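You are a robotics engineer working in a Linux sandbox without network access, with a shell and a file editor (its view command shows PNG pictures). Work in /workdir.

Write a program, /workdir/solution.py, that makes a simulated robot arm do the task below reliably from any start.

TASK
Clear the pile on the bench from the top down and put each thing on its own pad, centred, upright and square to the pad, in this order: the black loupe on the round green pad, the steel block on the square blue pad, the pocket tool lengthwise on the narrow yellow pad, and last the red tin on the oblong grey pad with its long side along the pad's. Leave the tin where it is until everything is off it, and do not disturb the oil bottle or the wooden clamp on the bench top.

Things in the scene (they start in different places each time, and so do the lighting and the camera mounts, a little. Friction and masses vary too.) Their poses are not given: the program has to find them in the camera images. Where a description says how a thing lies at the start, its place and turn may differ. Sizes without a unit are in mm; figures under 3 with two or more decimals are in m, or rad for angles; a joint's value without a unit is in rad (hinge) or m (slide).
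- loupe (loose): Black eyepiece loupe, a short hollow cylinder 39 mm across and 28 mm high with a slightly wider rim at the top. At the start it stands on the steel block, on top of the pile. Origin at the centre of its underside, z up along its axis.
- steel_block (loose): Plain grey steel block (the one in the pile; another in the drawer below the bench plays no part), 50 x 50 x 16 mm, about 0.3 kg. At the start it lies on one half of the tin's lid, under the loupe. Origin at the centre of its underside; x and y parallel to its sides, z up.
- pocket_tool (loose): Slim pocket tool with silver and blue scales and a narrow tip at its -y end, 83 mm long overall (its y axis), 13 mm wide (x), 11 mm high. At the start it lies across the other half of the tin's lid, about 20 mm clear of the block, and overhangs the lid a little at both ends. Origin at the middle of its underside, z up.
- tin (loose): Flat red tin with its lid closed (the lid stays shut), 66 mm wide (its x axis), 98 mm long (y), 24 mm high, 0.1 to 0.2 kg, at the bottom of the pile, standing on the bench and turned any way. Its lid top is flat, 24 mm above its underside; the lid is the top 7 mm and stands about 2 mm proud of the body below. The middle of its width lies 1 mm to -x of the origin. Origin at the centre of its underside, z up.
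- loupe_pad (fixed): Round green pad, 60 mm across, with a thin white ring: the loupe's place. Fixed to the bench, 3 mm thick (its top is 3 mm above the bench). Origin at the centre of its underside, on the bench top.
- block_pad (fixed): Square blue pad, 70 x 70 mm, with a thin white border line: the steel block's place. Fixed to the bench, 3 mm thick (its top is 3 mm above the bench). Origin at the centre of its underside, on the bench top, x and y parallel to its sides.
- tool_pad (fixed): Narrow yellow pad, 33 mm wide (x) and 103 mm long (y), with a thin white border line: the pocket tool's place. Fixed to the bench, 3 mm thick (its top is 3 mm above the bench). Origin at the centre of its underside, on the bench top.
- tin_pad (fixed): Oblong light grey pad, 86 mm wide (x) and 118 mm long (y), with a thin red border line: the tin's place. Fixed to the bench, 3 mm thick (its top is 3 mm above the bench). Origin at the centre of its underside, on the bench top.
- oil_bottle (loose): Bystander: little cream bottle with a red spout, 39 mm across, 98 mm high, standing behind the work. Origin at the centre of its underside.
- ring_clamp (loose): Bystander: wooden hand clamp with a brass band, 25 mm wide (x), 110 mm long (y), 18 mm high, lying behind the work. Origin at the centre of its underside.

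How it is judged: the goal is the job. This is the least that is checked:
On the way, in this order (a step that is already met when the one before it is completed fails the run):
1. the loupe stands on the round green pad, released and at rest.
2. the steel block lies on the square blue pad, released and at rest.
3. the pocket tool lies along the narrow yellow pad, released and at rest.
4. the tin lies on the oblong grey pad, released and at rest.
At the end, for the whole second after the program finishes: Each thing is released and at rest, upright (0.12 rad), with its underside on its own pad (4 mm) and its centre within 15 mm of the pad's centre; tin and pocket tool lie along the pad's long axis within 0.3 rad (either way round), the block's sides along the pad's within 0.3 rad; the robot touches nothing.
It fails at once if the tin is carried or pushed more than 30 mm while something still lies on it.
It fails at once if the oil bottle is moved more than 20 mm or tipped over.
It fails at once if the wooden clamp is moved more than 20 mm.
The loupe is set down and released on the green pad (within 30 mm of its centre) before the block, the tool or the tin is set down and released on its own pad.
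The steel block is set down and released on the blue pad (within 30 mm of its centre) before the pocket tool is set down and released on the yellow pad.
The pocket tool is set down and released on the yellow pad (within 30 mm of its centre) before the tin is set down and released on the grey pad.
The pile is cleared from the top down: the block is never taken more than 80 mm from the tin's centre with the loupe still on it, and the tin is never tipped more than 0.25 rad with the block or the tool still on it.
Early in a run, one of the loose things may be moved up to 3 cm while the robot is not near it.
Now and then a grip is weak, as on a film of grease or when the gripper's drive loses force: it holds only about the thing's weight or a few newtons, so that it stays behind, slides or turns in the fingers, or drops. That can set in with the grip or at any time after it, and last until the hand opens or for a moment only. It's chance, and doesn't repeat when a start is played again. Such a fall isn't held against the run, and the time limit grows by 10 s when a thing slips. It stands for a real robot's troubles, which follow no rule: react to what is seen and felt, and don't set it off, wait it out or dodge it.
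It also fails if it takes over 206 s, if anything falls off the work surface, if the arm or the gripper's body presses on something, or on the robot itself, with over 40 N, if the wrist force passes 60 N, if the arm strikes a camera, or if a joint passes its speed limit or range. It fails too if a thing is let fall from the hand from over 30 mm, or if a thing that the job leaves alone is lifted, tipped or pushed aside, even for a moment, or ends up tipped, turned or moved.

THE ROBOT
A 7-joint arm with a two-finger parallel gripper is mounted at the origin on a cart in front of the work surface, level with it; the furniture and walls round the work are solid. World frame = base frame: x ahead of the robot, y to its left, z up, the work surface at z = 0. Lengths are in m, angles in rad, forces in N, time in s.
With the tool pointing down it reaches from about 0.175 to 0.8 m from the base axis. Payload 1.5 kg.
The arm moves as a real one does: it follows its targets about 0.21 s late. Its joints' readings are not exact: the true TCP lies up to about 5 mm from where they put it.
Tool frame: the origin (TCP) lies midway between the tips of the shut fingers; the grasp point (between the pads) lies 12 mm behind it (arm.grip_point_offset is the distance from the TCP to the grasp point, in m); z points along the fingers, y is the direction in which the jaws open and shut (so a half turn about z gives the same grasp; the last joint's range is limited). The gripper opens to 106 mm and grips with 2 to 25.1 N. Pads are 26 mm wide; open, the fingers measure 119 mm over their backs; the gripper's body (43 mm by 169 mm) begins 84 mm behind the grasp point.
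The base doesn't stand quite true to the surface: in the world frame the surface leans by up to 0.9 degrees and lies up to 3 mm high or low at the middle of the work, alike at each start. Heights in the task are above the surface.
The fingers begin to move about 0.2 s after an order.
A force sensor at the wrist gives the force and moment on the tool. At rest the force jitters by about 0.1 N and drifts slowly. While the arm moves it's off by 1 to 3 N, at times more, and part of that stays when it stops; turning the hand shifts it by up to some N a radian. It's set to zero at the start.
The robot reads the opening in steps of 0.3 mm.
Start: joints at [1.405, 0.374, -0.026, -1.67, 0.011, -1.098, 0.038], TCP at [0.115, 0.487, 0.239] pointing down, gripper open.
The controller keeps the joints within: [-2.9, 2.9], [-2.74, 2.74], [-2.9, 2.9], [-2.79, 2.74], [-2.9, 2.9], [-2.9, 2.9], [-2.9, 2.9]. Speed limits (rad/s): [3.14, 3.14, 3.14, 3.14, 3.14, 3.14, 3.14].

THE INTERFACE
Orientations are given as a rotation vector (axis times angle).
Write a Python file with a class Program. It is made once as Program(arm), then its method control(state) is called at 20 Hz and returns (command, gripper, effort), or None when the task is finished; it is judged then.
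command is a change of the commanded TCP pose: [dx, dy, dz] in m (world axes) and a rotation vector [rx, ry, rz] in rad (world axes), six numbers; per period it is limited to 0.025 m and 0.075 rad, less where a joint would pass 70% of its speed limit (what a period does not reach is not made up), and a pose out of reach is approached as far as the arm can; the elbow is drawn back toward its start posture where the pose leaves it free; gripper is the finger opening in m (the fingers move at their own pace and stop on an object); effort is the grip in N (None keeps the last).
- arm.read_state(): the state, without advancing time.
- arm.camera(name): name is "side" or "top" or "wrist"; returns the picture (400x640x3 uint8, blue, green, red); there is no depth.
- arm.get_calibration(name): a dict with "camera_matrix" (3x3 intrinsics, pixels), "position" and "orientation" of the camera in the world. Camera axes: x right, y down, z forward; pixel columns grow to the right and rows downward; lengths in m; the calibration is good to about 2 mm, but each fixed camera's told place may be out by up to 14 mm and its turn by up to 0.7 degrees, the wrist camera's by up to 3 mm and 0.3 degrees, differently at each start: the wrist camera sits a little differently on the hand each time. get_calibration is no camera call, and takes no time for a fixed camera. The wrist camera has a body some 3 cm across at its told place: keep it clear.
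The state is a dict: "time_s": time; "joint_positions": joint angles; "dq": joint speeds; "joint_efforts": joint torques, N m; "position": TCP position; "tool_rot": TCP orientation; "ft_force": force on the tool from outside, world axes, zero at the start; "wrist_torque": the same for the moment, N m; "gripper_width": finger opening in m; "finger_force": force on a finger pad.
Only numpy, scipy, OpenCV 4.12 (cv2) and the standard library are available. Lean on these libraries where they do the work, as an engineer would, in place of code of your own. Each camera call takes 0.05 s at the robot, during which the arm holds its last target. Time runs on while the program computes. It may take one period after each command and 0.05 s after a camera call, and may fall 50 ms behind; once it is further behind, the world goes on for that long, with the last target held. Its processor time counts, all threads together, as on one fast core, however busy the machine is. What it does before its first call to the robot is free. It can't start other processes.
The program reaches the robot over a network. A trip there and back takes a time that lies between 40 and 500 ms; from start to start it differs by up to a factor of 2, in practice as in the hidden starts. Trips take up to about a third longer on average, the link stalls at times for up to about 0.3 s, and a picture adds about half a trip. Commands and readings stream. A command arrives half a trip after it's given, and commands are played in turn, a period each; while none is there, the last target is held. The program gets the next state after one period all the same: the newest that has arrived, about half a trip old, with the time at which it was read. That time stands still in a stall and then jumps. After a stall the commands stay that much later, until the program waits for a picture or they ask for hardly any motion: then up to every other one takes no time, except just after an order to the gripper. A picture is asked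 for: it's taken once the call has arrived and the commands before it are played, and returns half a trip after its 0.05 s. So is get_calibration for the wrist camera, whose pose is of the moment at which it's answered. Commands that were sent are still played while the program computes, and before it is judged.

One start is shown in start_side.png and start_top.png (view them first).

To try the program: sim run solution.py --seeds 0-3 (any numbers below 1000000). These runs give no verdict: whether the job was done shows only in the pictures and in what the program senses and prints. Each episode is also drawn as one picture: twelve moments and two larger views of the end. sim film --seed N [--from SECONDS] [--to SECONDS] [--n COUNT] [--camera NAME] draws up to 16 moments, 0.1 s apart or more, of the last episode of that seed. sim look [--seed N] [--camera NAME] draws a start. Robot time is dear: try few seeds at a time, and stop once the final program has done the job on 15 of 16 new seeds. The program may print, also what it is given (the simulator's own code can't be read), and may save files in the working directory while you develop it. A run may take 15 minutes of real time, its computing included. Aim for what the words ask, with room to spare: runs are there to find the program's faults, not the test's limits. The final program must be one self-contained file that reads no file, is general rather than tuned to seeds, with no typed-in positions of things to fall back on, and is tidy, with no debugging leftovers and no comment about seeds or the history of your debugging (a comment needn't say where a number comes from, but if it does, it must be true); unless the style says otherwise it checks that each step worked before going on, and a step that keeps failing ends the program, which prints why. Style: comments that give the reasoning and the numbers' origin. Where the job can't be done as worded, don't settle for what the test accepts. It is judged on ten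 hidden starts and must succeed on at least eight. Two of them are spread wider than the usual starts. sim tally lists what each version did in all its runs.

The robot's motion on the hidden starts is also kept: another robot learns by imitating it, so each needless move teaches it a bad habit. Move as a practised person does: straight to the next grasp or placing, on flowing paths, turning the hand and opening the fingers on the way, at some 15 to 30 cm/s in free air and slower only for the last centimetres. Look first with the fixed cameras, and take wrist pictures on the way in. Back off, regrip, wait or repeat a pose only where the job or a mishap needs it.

View /workdir/start_side.png

View /workdir/start_top.png

```bash
cd /workdir; ls -la; sim --help; sim run --help; sim look --help; sim film --help; nproc; python3 -V
```

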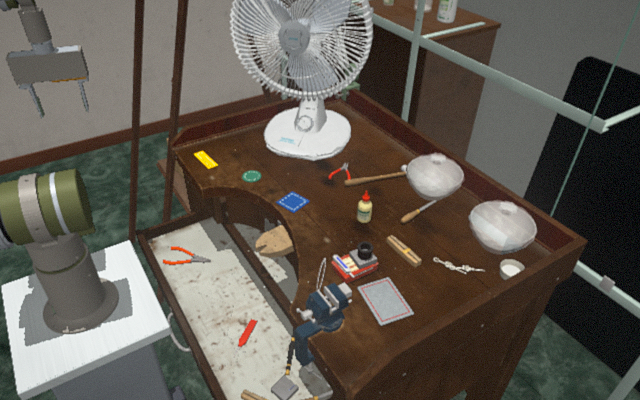

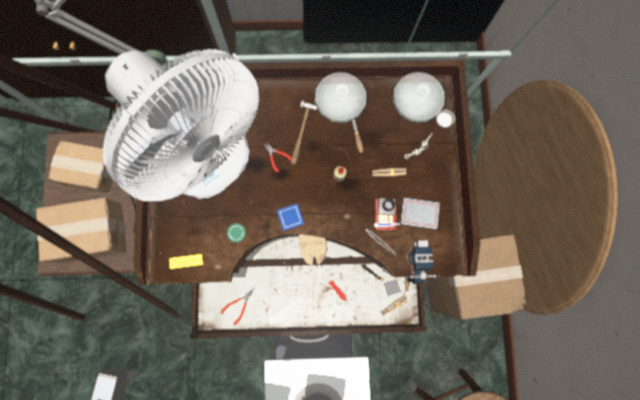

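```text
total 904
drwxr-xr-x  3 agent agent   4096 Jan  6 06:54 .
drwxr-xr-x 23 root  root    4096 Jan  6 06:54 ..
drwxr-xr-x  2 agent agent   4096 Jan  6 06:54 pics
-rw-r--r--  1 agent agent 484523 Jan  1  1970 start_side.png
-rw-r--r--  1 agent agent 423087 Jan  1  1970 start_top.png
usage: sim [-h] {run,look,film,tally} ...

positional arguments:
  {run,look,film,tally}

options:
  -h, --help            show this help message and exit
usage: sim run [-h] [--seeds SEEDS] [--film] program

positional arguments:
  program

options:
  -h, --help     show this help message and exit
  --seeds SEEDS
  --film
usage: sim look [-h] [--seed SEED] [--camera CAMERA]

options:
  -h, --help       show this help message and exit
  --seed SEED
  --camera CAMERA
usage: sim film [-h] [--seed SEED] [--from START] [--to STOP] [--n N]
                [--camera CAMERA]

options:
  -h, --help       show this help message and exit
  --seed SEED
  --from START
  --to STOP
  --n N
  --camera CAMERA
4
Python 3.13.15
```

```bash
cd /workdir; ls pics; for s in 0 1 2 3; do sim look --seed $s; done; sim look --seed 0 --camera wrist; ls -la pics; sim tally; python3 -c "import cv2,scipy,numpy;print(cv2.__version__,scipy.__version__,numpy.__version__)"; pip list 2>/dev/null
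```

```text
picture: /workdir/pics/look_1.png
picture: /workdir/pics/look_2.png
picture: /workdir/pics/look_3.png
picture: /workdir/pics/look_4.png
picture: /workdir/pics/look_5.png
total 2356
drwxr-xr-x 2 agent agent   4096 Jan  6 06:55 .
drwxr-xr-x 3 agent agent   4096 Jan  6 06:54 ..
-rw-r--r-- 1 agent agent 492002 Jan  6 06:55 look_1.png
-rw-r--r-- 1 agent agent 492187 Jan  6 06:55 look_2.png
-rw-r--r-- 1 agent agent 490732 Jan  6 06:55 look_3.png
-rw-r--r-- 1 agent agent 495013 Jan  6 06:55 look_4.png
-rw-r--r-- 1 agent agent 424266 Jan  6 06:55 look_5.png
no runs yet
4.12.0 1.16.1 2.3.5
```

View /workdir/pics/look_1.png

View /workdir/pics/look_2.png

View /workdir/pics/look_5.png

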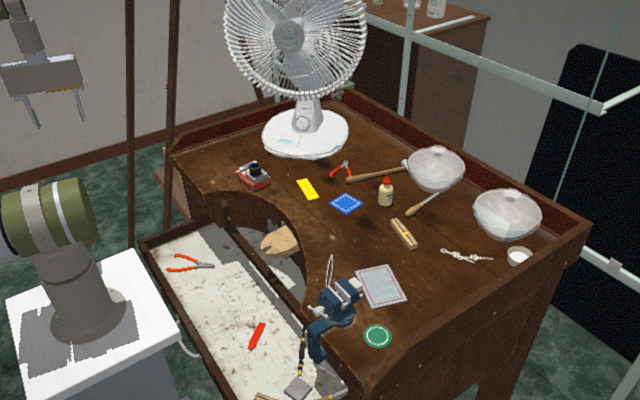

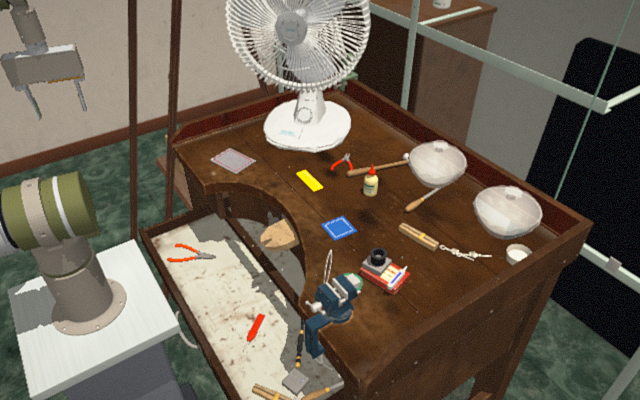

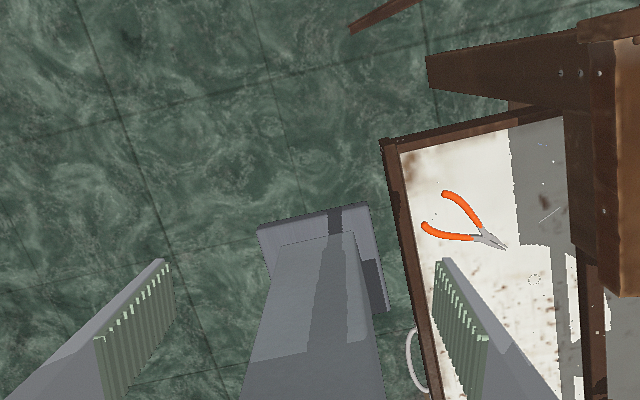

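```bash
cd /workdir; mkdir -p looks; for s in $(seq 0 39); do for c in top side; do p=$(sim look --seed $s --camera $c | awk '{print $2}'); mv $p looks/${c}_$s.png; done; done
cat > mont.py <<E
import cv2,numpy as np
for k in range(2):
    ims=[cv2.resize(cv2.imread(f'looks/top_{s}.png')[50:310,120:500],None,fx=1.3,fy=1.3,interpolation=cv2.INTER_CUBIC) for s in range(k*16,k*16+16)]
    cv2.imwrite(f'm{k}.png',np.vstack([np.hstack(ims[i*4:i*4+4]) for i in range(4)]))
E
python3 mont.py
cat > probe0.py <<E
import numpy as np, cv2, pickle, time
class Program:
    def __init__(s, arm):
        s.arm=arm
        print(arm.read_state()); print([a for a in dir(arm) if not a.startswith('_')], arm.grip_point_offset)
        for c in ('top','side','wrist'):
            print(c, arm.get_calibration(c), arm.read_state()['time_s'])
            im=arm.camera(c); print(arm.read_state()['time_s'])
            cv2.imwrite(f'/workdir/p0_{c}.png',im)
    def control(s, st):
        print(st['time_s']); return None
E
sim run probe0.py --seeds 0
```

View /workdir/m0.png

View /workdir/m1.png

```text
seed 0: ran (3.08 s)
  peaks (forces smoothed over 0.04 s; joint_speed as a share of its limit): {'wrist_N': 0.21, 'joint_speed': 0.0}
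  printed:
    {'time_s': 0.0, 'joint_positions': array([ 1.40545459,  0.38061766, -0.02515173, -1.67667868,  0.01274442,
           -1.09840674,  0.03782289]), 'dq': array([-3.90529050e-03,  7.92327118e-03, -6.63622731e-04, -7.01818286e-03,
            3.83111423e-03,  9.86720266e-04,  9.71727463e-05]), 'joint_efforts': array([-2.52769453e-01, -2.31639712e+01, -1.70224351e+00,  9.17488170e+00,
           -6.62033354e-01,  4.27730870e-02,  7.48888411e-03]), 'position': array([0.11352343, 0.48308498, 0.23266831]), 'tool_rot': array([ 2.45805301,  1.9440754 , -0.01861297]), 'ft_force': array([0., 0., 0.]), 'wrist_torque': array([-0.00238613, -0.00154344, -0.00358911]), 'finger_force': 0.0, 'gripper_width': 0.10596799999999999}
    ['Unreachable', 'camera', 'get_calibration', 'grip_point_offset', 'read_state'] 0.0115
    top {'camera_matrix': array([[452.11058133,   0.        , 315.39201549],
           [  0.        , 452.11058133, 203.08517962],
           [  0.        ,   0.        ,   1.        ]]), 'position': array([0.43190323, 0.03248037, 1.42930488]), 'orientation': array([-2.14097562,  2.14698709, -0.16711372])} 0.0
    0.3333
    side {'camera_matrix': array([[481.15041354,   0.        , 318.20603394],
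           [  0.        , 481.15041354, 193.96944112],
           [  0.        ,   0.        ,   1.        ]]), 'position': array([ 0.04536444, -0.86514863,  0.8540317 ]), 'orientation': array([-2.13711548,  0.68409888, -0.29657598])} 0.3333
    0.825
    wrist {'camera_matrix': array([[413.21154855,   0.        , 333.36200482],
           [  0.        , 413.21154855, 203.56596553],
           [  0.        ,   0.        ,   1.        ]]), 'position': array([0.14488937, 0.56185712, 0.38430427]), 'orientation': array([ 2.81147573, -0.32670696, -0.0527097 ])} 1.1083
    1.6333
    1.6333
1 run
```

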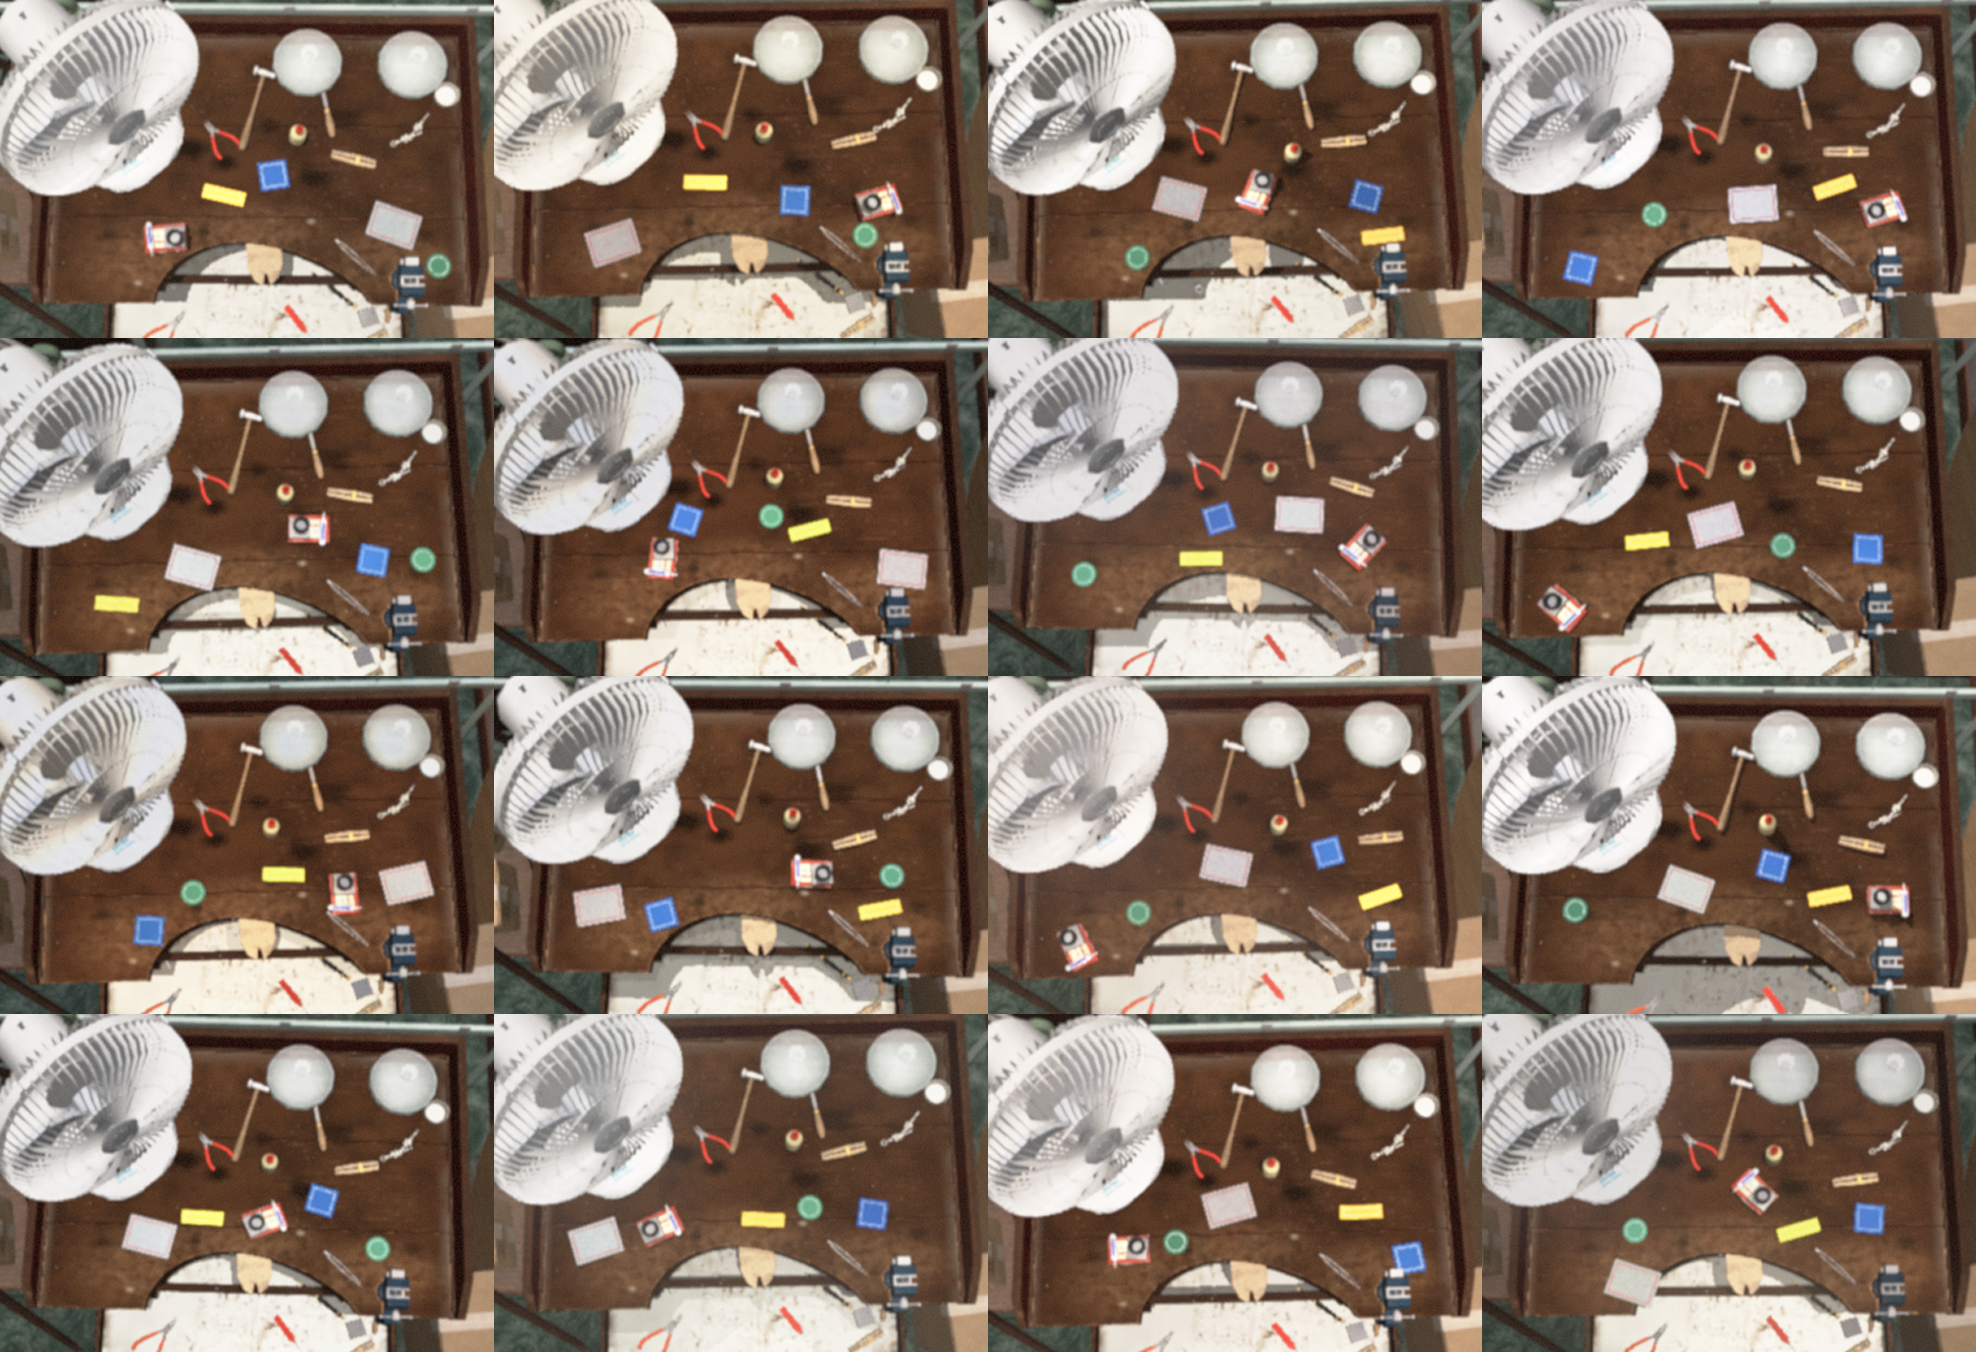

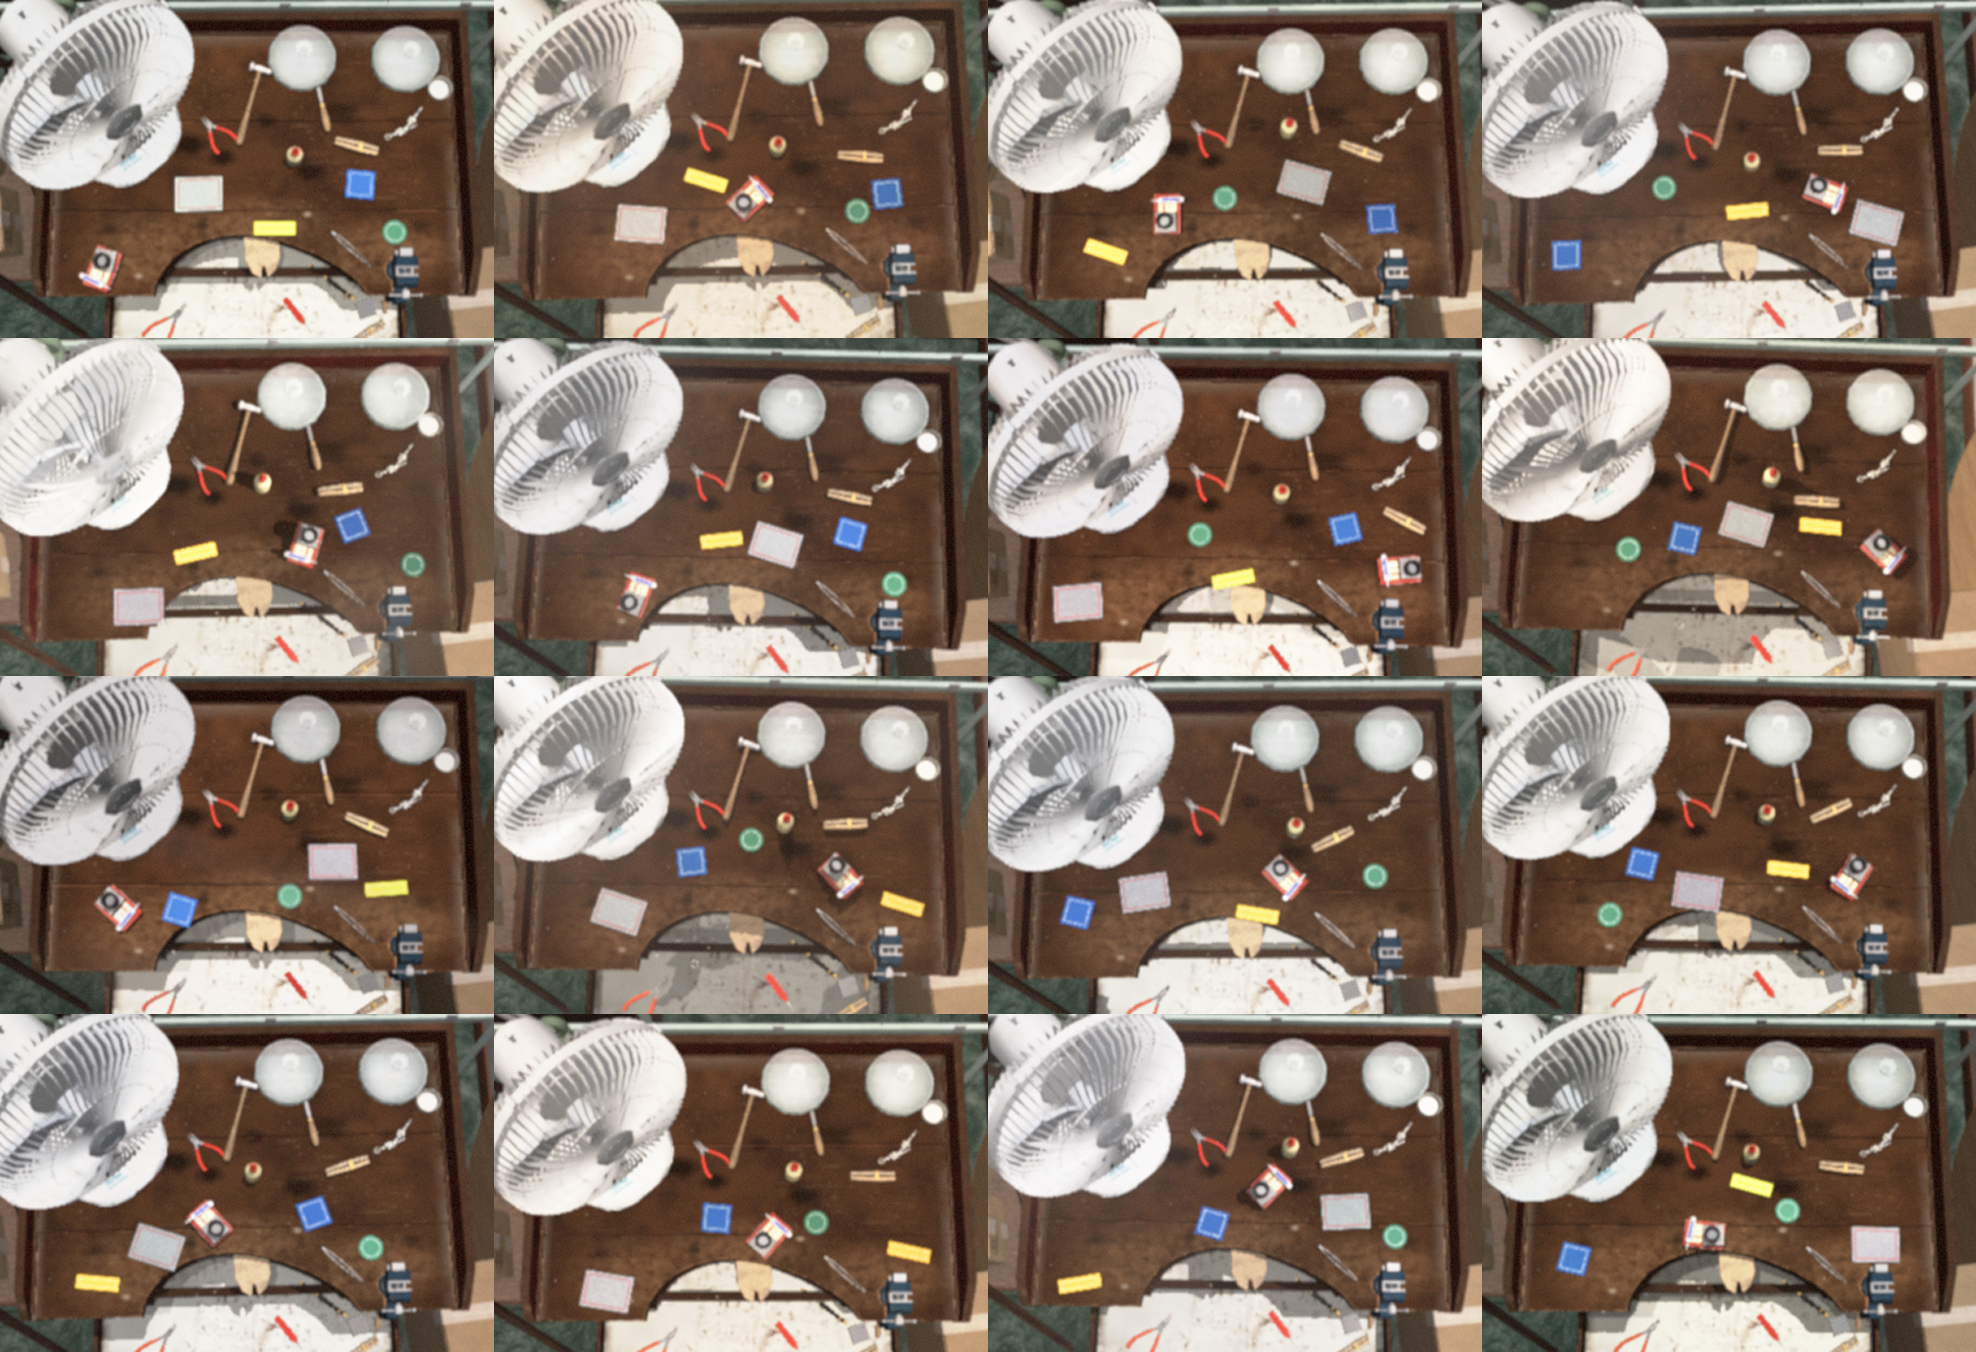

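```bash
cd /workdir; cat > geo.py <<E
import numpy as np,cv2
from scipy.spatial.transform import Rotation as R
top=dict(K=np.array([[452.11,0,315.39],[0,452.11,203.085],[0,0,1]]),p=np.array([0.43190323, 0.03248037, 1.42930488]),R=R.from_rotvec([-2.14097562,  2.14698709, -0.16711372]).as_matrix())
side=dict(K=np.array([[481.15,0,318.2],[0,481.15,193.97],[0,0,1]]),p=np.array([0.04536444, -0.86514863,  0.8540317]),R=R.from_rotvec([-2.13711548,  0.68409888, -0.29657598]).as_matrix())
def proj(c,P):
    q=(np.asarray(P)-c['p'])@c['R']; q=q@c['K'].T; return q[...,:2]/q[...,2:]
def ray(c,u): return c['R']@np.linalg.inv(c['K'])@np.array([*u,1.])
def tri(u,v):
    a,b=ray(top,u),ray(side,v); t=np.linalg.lstsq(np.c_[a,-b],side['p']-top['p'],rcond=None)[0]
    A,B=top['p']+a*t[0],side['p']+b*t[1]; return (A+B)/2,np.linalg.norm(A-B)
if __name__=='__main__':
    X,Y=np.meshgrid(np.arange(1.0,0.2,-.001),np.arange(.6,-.6,-.001),indexing='ij')
    o=[]
    for n,c in (('top',top),('side',side)):
        im=cv2.imread(f'p0_{n}.png'); u=proj(c,np.stack([X,Y,0*X],-1)).astype('f4')
        r=cv2.remap(im,u[...,0],u[...,1],cv2.INTER_CUBIC)
        for k in range(0,800,100): cv2.line(r,(0,k),(1200,k),(0,255,255),1); cv2.putText(r,f'{1-k/1000:.1f}',(0,k+12),0,.5,(0,255,255))
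        for k in range(0,1200,100): cv2.line(r,(k,0),(k,800),(0,255,255),1); cv2.putText(r,f'{.6-k/1000:.1f}',(k,790),0,.5,(0,255,255))
        o.append(r)
        cv2.imwrite(f'big_{n}.png',cv2.resize(im,None,fx=3,fy=3,interpolation=cv2.INTER_CUBIC))
    cv2.imwrite('rect.png',np.vstack(o))
E
python3 geo.py
```

View /workdir/rect.png

View /workdir/big_top.png

View /workdir/big_side.png

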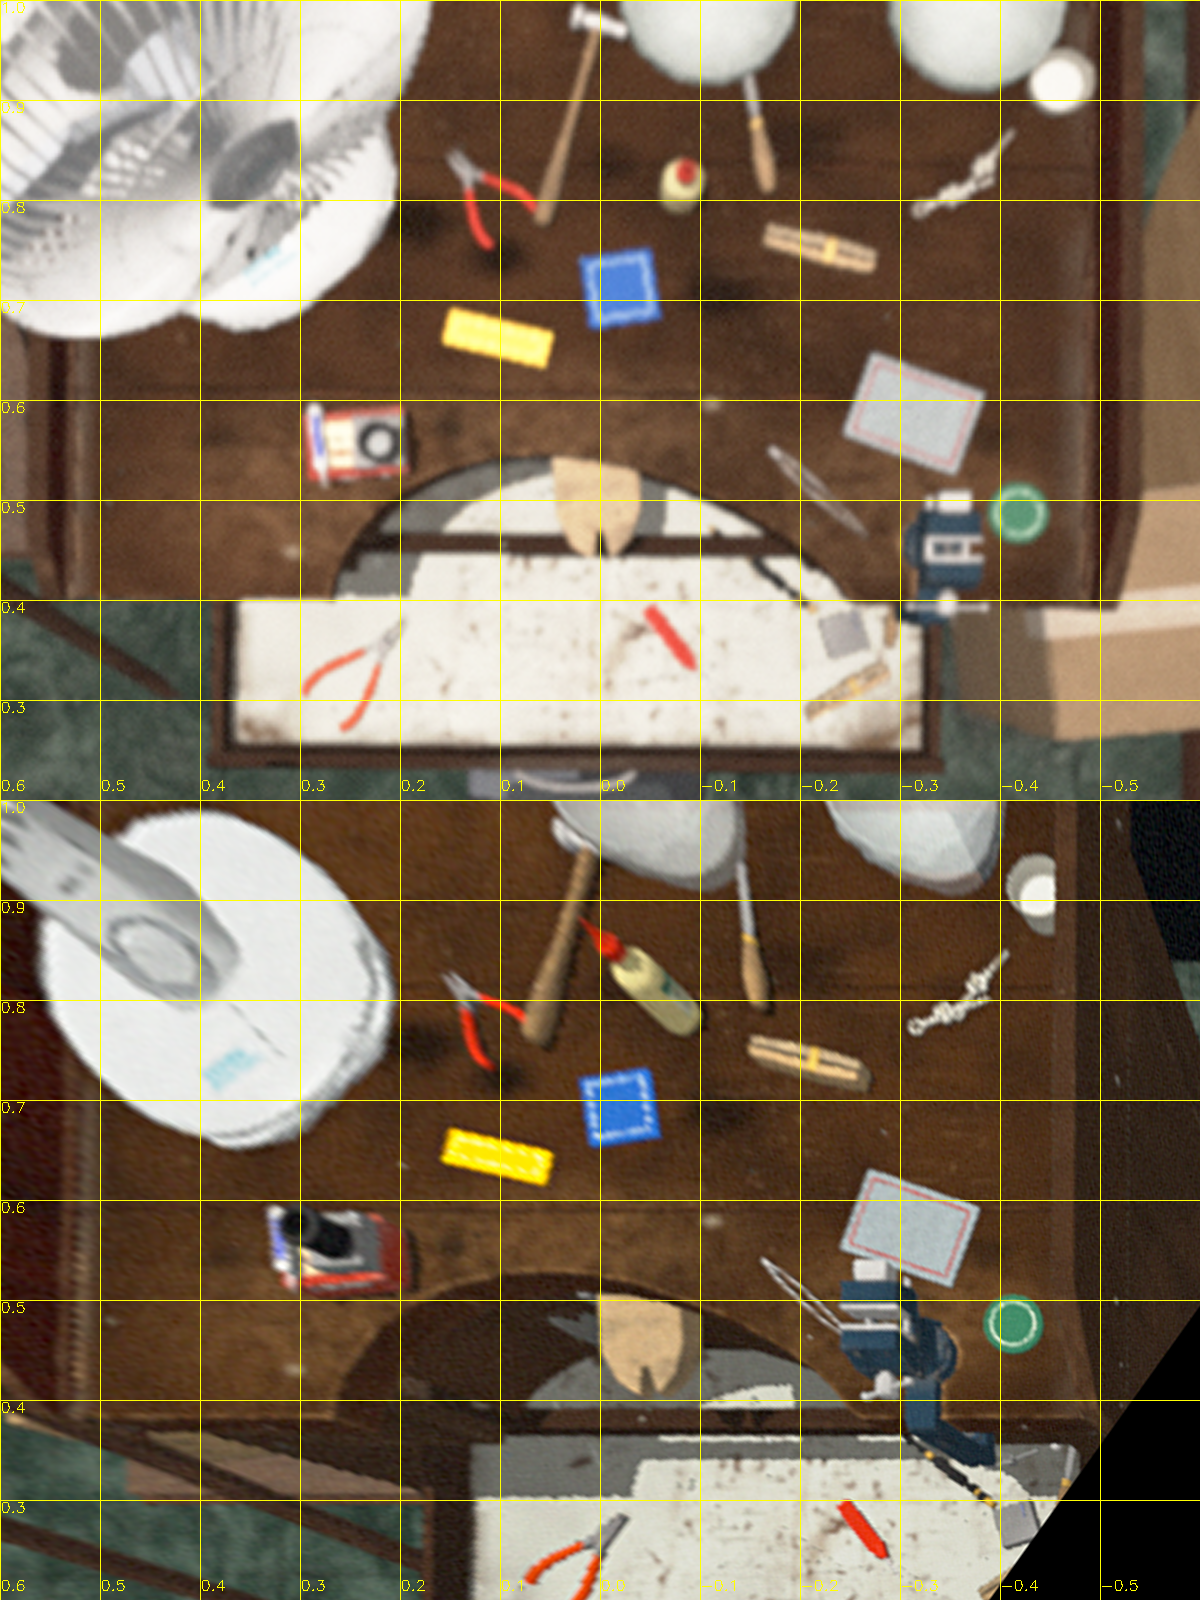

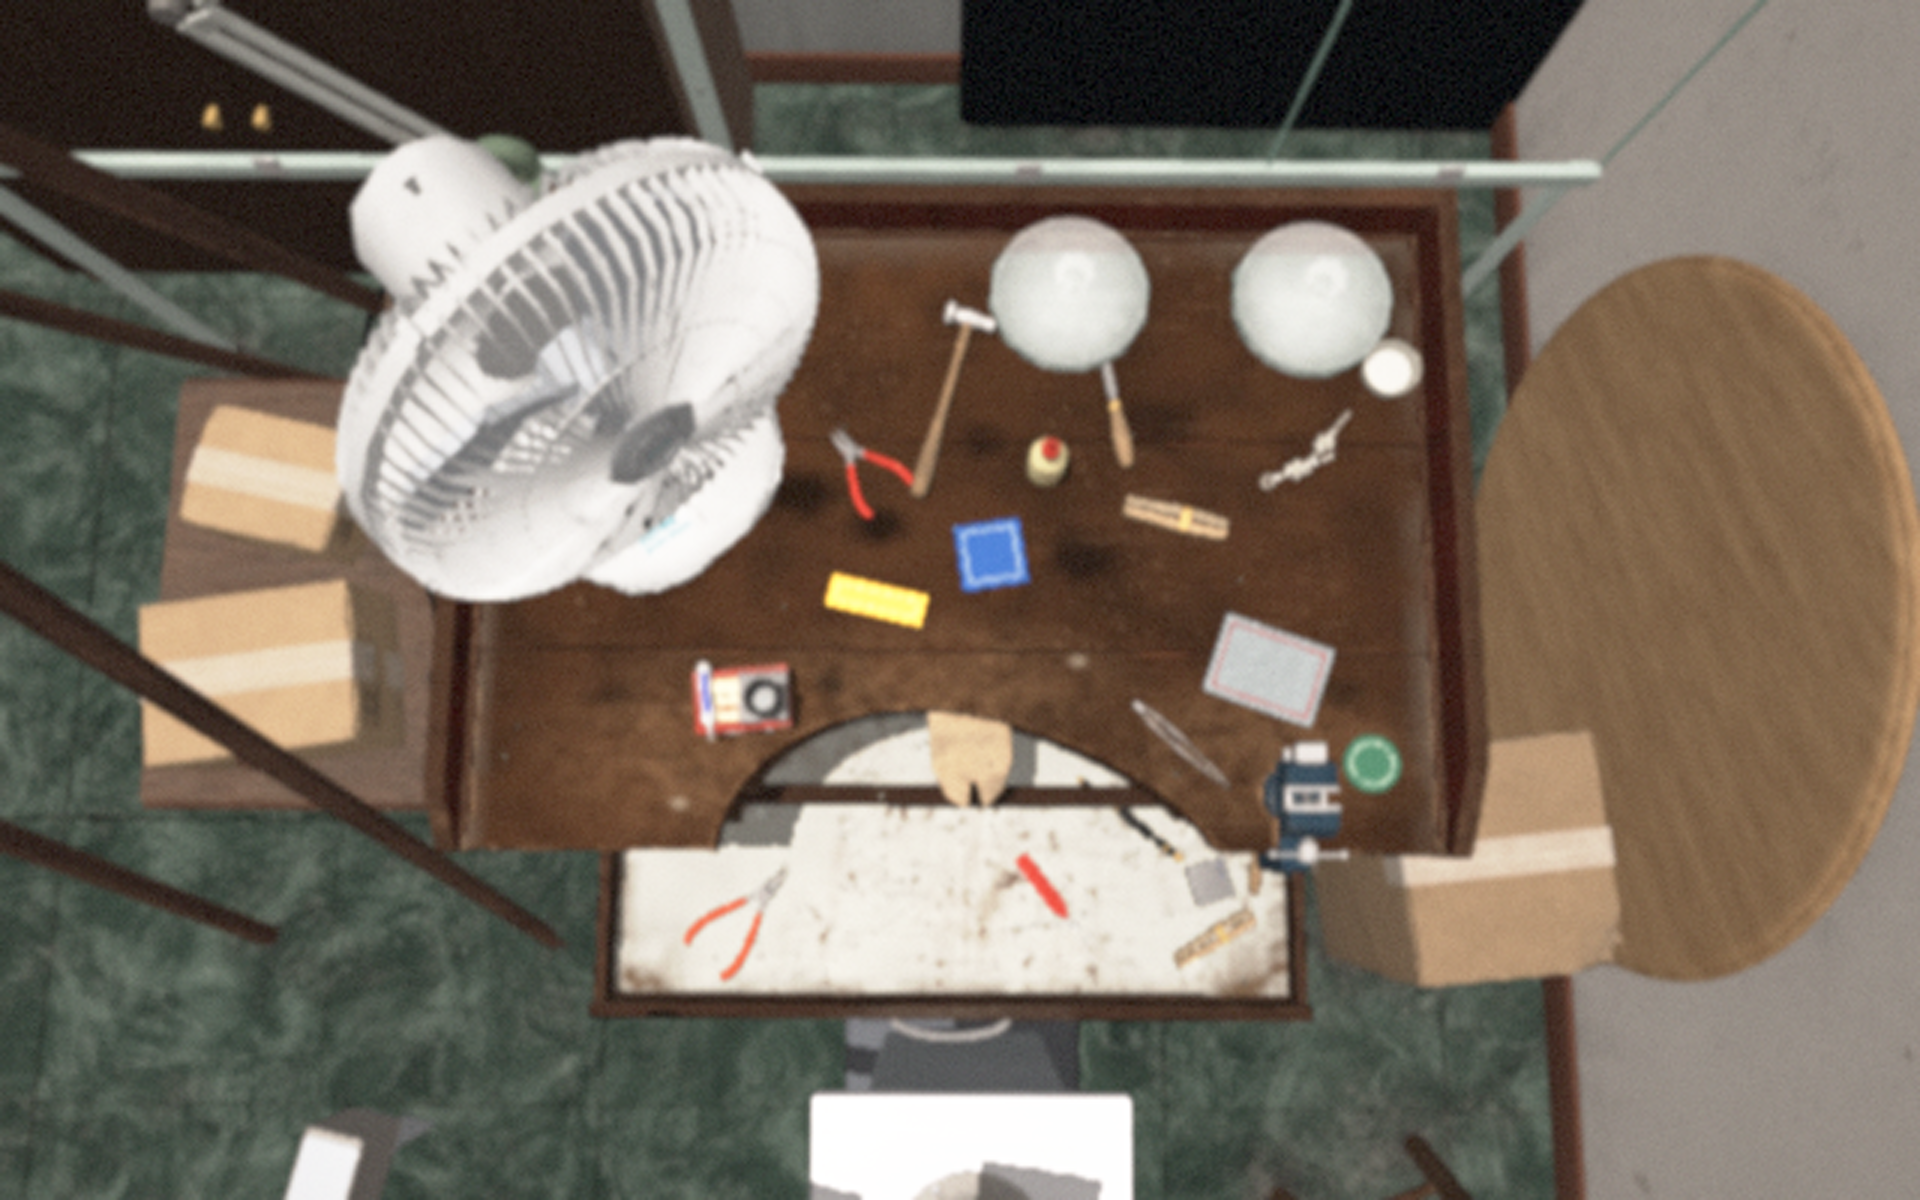

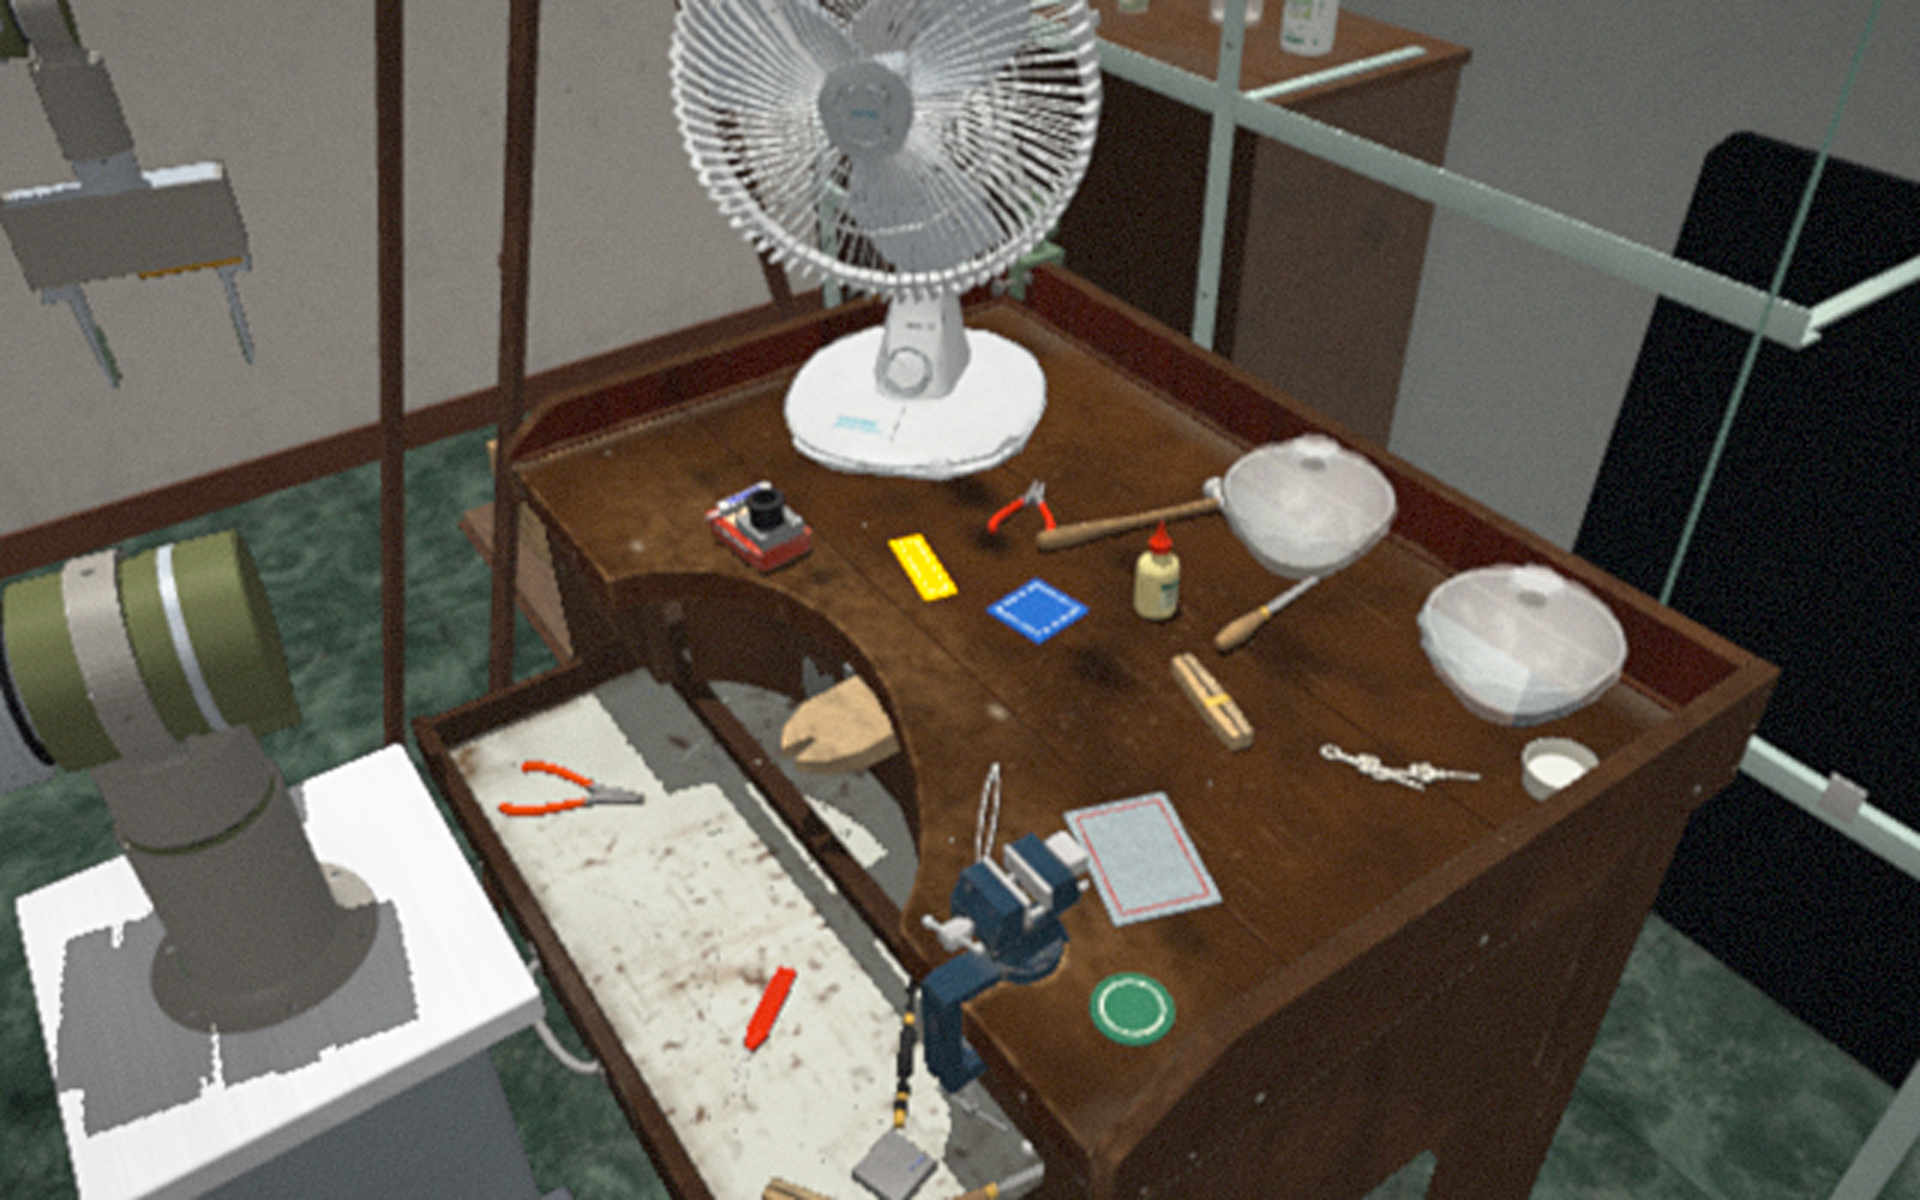

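```bash
cd /workdir; cat > t.py <<E
from geo import *
for n,u,v in [('hub',(652,443),(866,105)),('vise jaw',(1305,797),(1020,872)),('vise slide end',(1310,745),(1070,838)),('handle',(1308,855),(955,935)),('bottle tip',(1050,445),(1162,522)),('blue',(991,554),(1038,610)),('green',(1372,763),(1132,1008)),('yellow',(877,600),(922,567)),('loupe',(766,698),(764,495)),('rail',(1487,760),(1200,1060))]:
    print(n,tri((np.array(u)-1)/3,(np.array(v)-1)/3))
# poles
for u in [(560,945),(300,760),(0,580)]:
    r=ray(top,np.array(u)/3)
    for z in np.arange(-.9,1.1,.1):
        P=top['p']+r*(z-top['p'][2])/r[2]; print(u,P.round(2),(proj(side,P)*3).round())
E
python3 t.py
```

```text
hub (array([0.71667982, 0.26203079, 0.39897776]), np.float64(0.013314231406001313))
vise jaw (array([ 0.44904708, -0.32412274,  0.07863748]), np.float64(0.005306951475984429))
vise slide end (array([ 0.49612356, -0.32691929,  0.0866559 ]), np.float64(0.013680465976330746))
handle (array([ 0.39097785, -0.32944763,  0.05872765]), np.float64(0.00778237439856004))
bottle tip (array([ 0.80171661, -0.07444964,  0.08780727]), np.float64(0.013379154687719719))
blue (array([ 0.70582973, -0.01652078, -0.00643306]), np.float64(0.016195841073439854))
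green (array([ 0.48253193, -0.41518308, -0.00060176]), np.float64(0.011830737250589954))
yellow (array([ 0.65527375,  0.10598747, -0.00623789]), np.float64(0.017360750050283286))
loupe (array([0.54427048, 0.21298371, 0.06710058]), np.float64(0.01637734304665178))
rail (array([ 0.47296081, -0.50564473,  0.05931312]), np.float64(0.03487188293089155))
(560, 945) [ 0.22  0.67 -0.9 ] [504. 964.]
(560, 945) [ 0.23  0.64 -0.8 ] [502. 930.]
(560, 945) [ 0.24  0.62 -0.7 ] [499. 893.]
(560, 945) [ 0.25  0.59 -0.6 ] [496. 854.]
(560, 945) [ 0.26  0.56 -0.5 ] [493. 811.]
(560, 945) [ 0.27  0.53 -0.4 ] [490. 765.]
(560, 945) [ 0.28  0.51 -0.3 ] [487. 715.]
(560, 945) [ 0.29  0.48 -0.2 ] [483. 660.]
(560, 945) [ 0.29  0.45 -0.1 ] [478. 600.]
(560, 945) [ 0.3   0.42 -0.  ] [474. 534.]
(560, 945) [0.31 0.4  0.1 ] [468. 461.]
(560, 945) [0.32 0.37 0.2 ] [463. 380.]
(560, 945) [0.33 0.34 0.3 ] [456. 289.]
(560, 945) [0.34 0.31 0.4 ] [449. 186.]
(560, 945) [0.35 0.29 0.5 ] [441.  69.]
(560, 945) [0.36 0.26 0.6 ] [431. -64.]
(560, 945) [0.37 0.23 0.7 ] [ 420. -219.]
(560, 945) [0.38 0.21 0.8 ] [ 407. -399.]
(560, 945) [0.38 0.18 0.9 ] [ 392. -614.]
(560, 945) [0.39 0.15 1.  ] [ 374. -872.]
(300, 760) [ 0.53  1.13 -0.9 ] [577. 713.]
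(300, 760) [ 0.53  1.08 -0.8 ] [575. 687.]
(300, 760) [ 0.52  1.03 -0.7 ] [572. 658.]
(300, 760) [ 0.52  0.99 -0.6 ] [569. 627.]
(300, 760) [ 0.51  0.94 -0.5 ] [566. 593.]
(300, 760) [ 0.51  0.89 -0.4 ] [562. 557.]
(300, 760) [ 0.51  0.84 -0.3 ] [558. 517.]
(300, 760) [ 0.5  0.8 -0.2] [554. 473.]
(300, 760) [ 0.5   0.75 -0.1 ] [550. 425.]
(300, 760) [ 0.49  0.7  -0.  ] [545. 372.]
(300, 760) [0.49 0.66 0.1 ] [539. 312.]
(300, 760) [0.48 0.61 0.2 ] [533. 246.]
(300, 760) [0.48 0.56 0.3 ] [526. 171.]
(300, 760) [0.48 0.52 0.4 ] [517.  86.]
(300, 760) [0.47 0.47 0.5 ] [508. -12.]
(300, 760) [0.47 0.42 0.6 ] [ 497. -125.]
(300, 760) [0.46 0.38 0.7 ] [ 485. -257.]
(300, 760) [0.46 0.33 0.8 ] [ 470. -415.]
(300, 760) [0.45 0.28 0.9 ] [ 452. -605.]
(300, 760) [0.45 0.23 1.  ] [ 429. -838.]
(0, 580) [ 0.84  1.67 -0.9 ] [614. 515.]
(0, 580) [ 0.83  1.6  -0.8 ] [611. 494.]
(0, 580) [ 0.81  1.53 -0.7 ] [609. 471.]
(0, 580) [ 0.79  1.46 -0.6 ] [606. 446.]
(0, 580) [ 0.77  1.39 -0.5 ] [603. 419.]
(0, 580) [ 0.76  1.32 -0.4 ] [600. 390.]
(0, 580) [ 0.74  1.25 -0.3 ] [596. 358.]
(0, 580) [ 0.72  1.18 -0.2 ] [592. 322.]
(0, 580) [ 0.7   1.11 -0.1 ] [588. 283.]
(0, 580) [ 0.69  1.04 -0.  ] [583. 239.]
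(0, 580) [0.67 0.97 0.1 ] [578. 191.]
(0, 580) [0.65 0.9  0.2 ] [572. 136.]
(0, 580) [0.63 0.83 0.3 ] [565.  73.]
(0, 580) [0.61 0.76 0.4 ] [557.   2.]
(0, 580) [0.6  0.69 0.5 ] [548. -80.]
(0, 580) [0.58 0.62 0.6 ] [ 537. -177.]
(0, 580) [0.56 0.54 0.7 ] [ 525. -291.]
(0, 580) [0.54 0.47 0.8 ] [ 509. -428.]
(0, 580) [0.53 0.4  0.9 ] [ 491. -596.]
(0, 580) [0.51 0.33 1.  ] [ 467. -807.]
```

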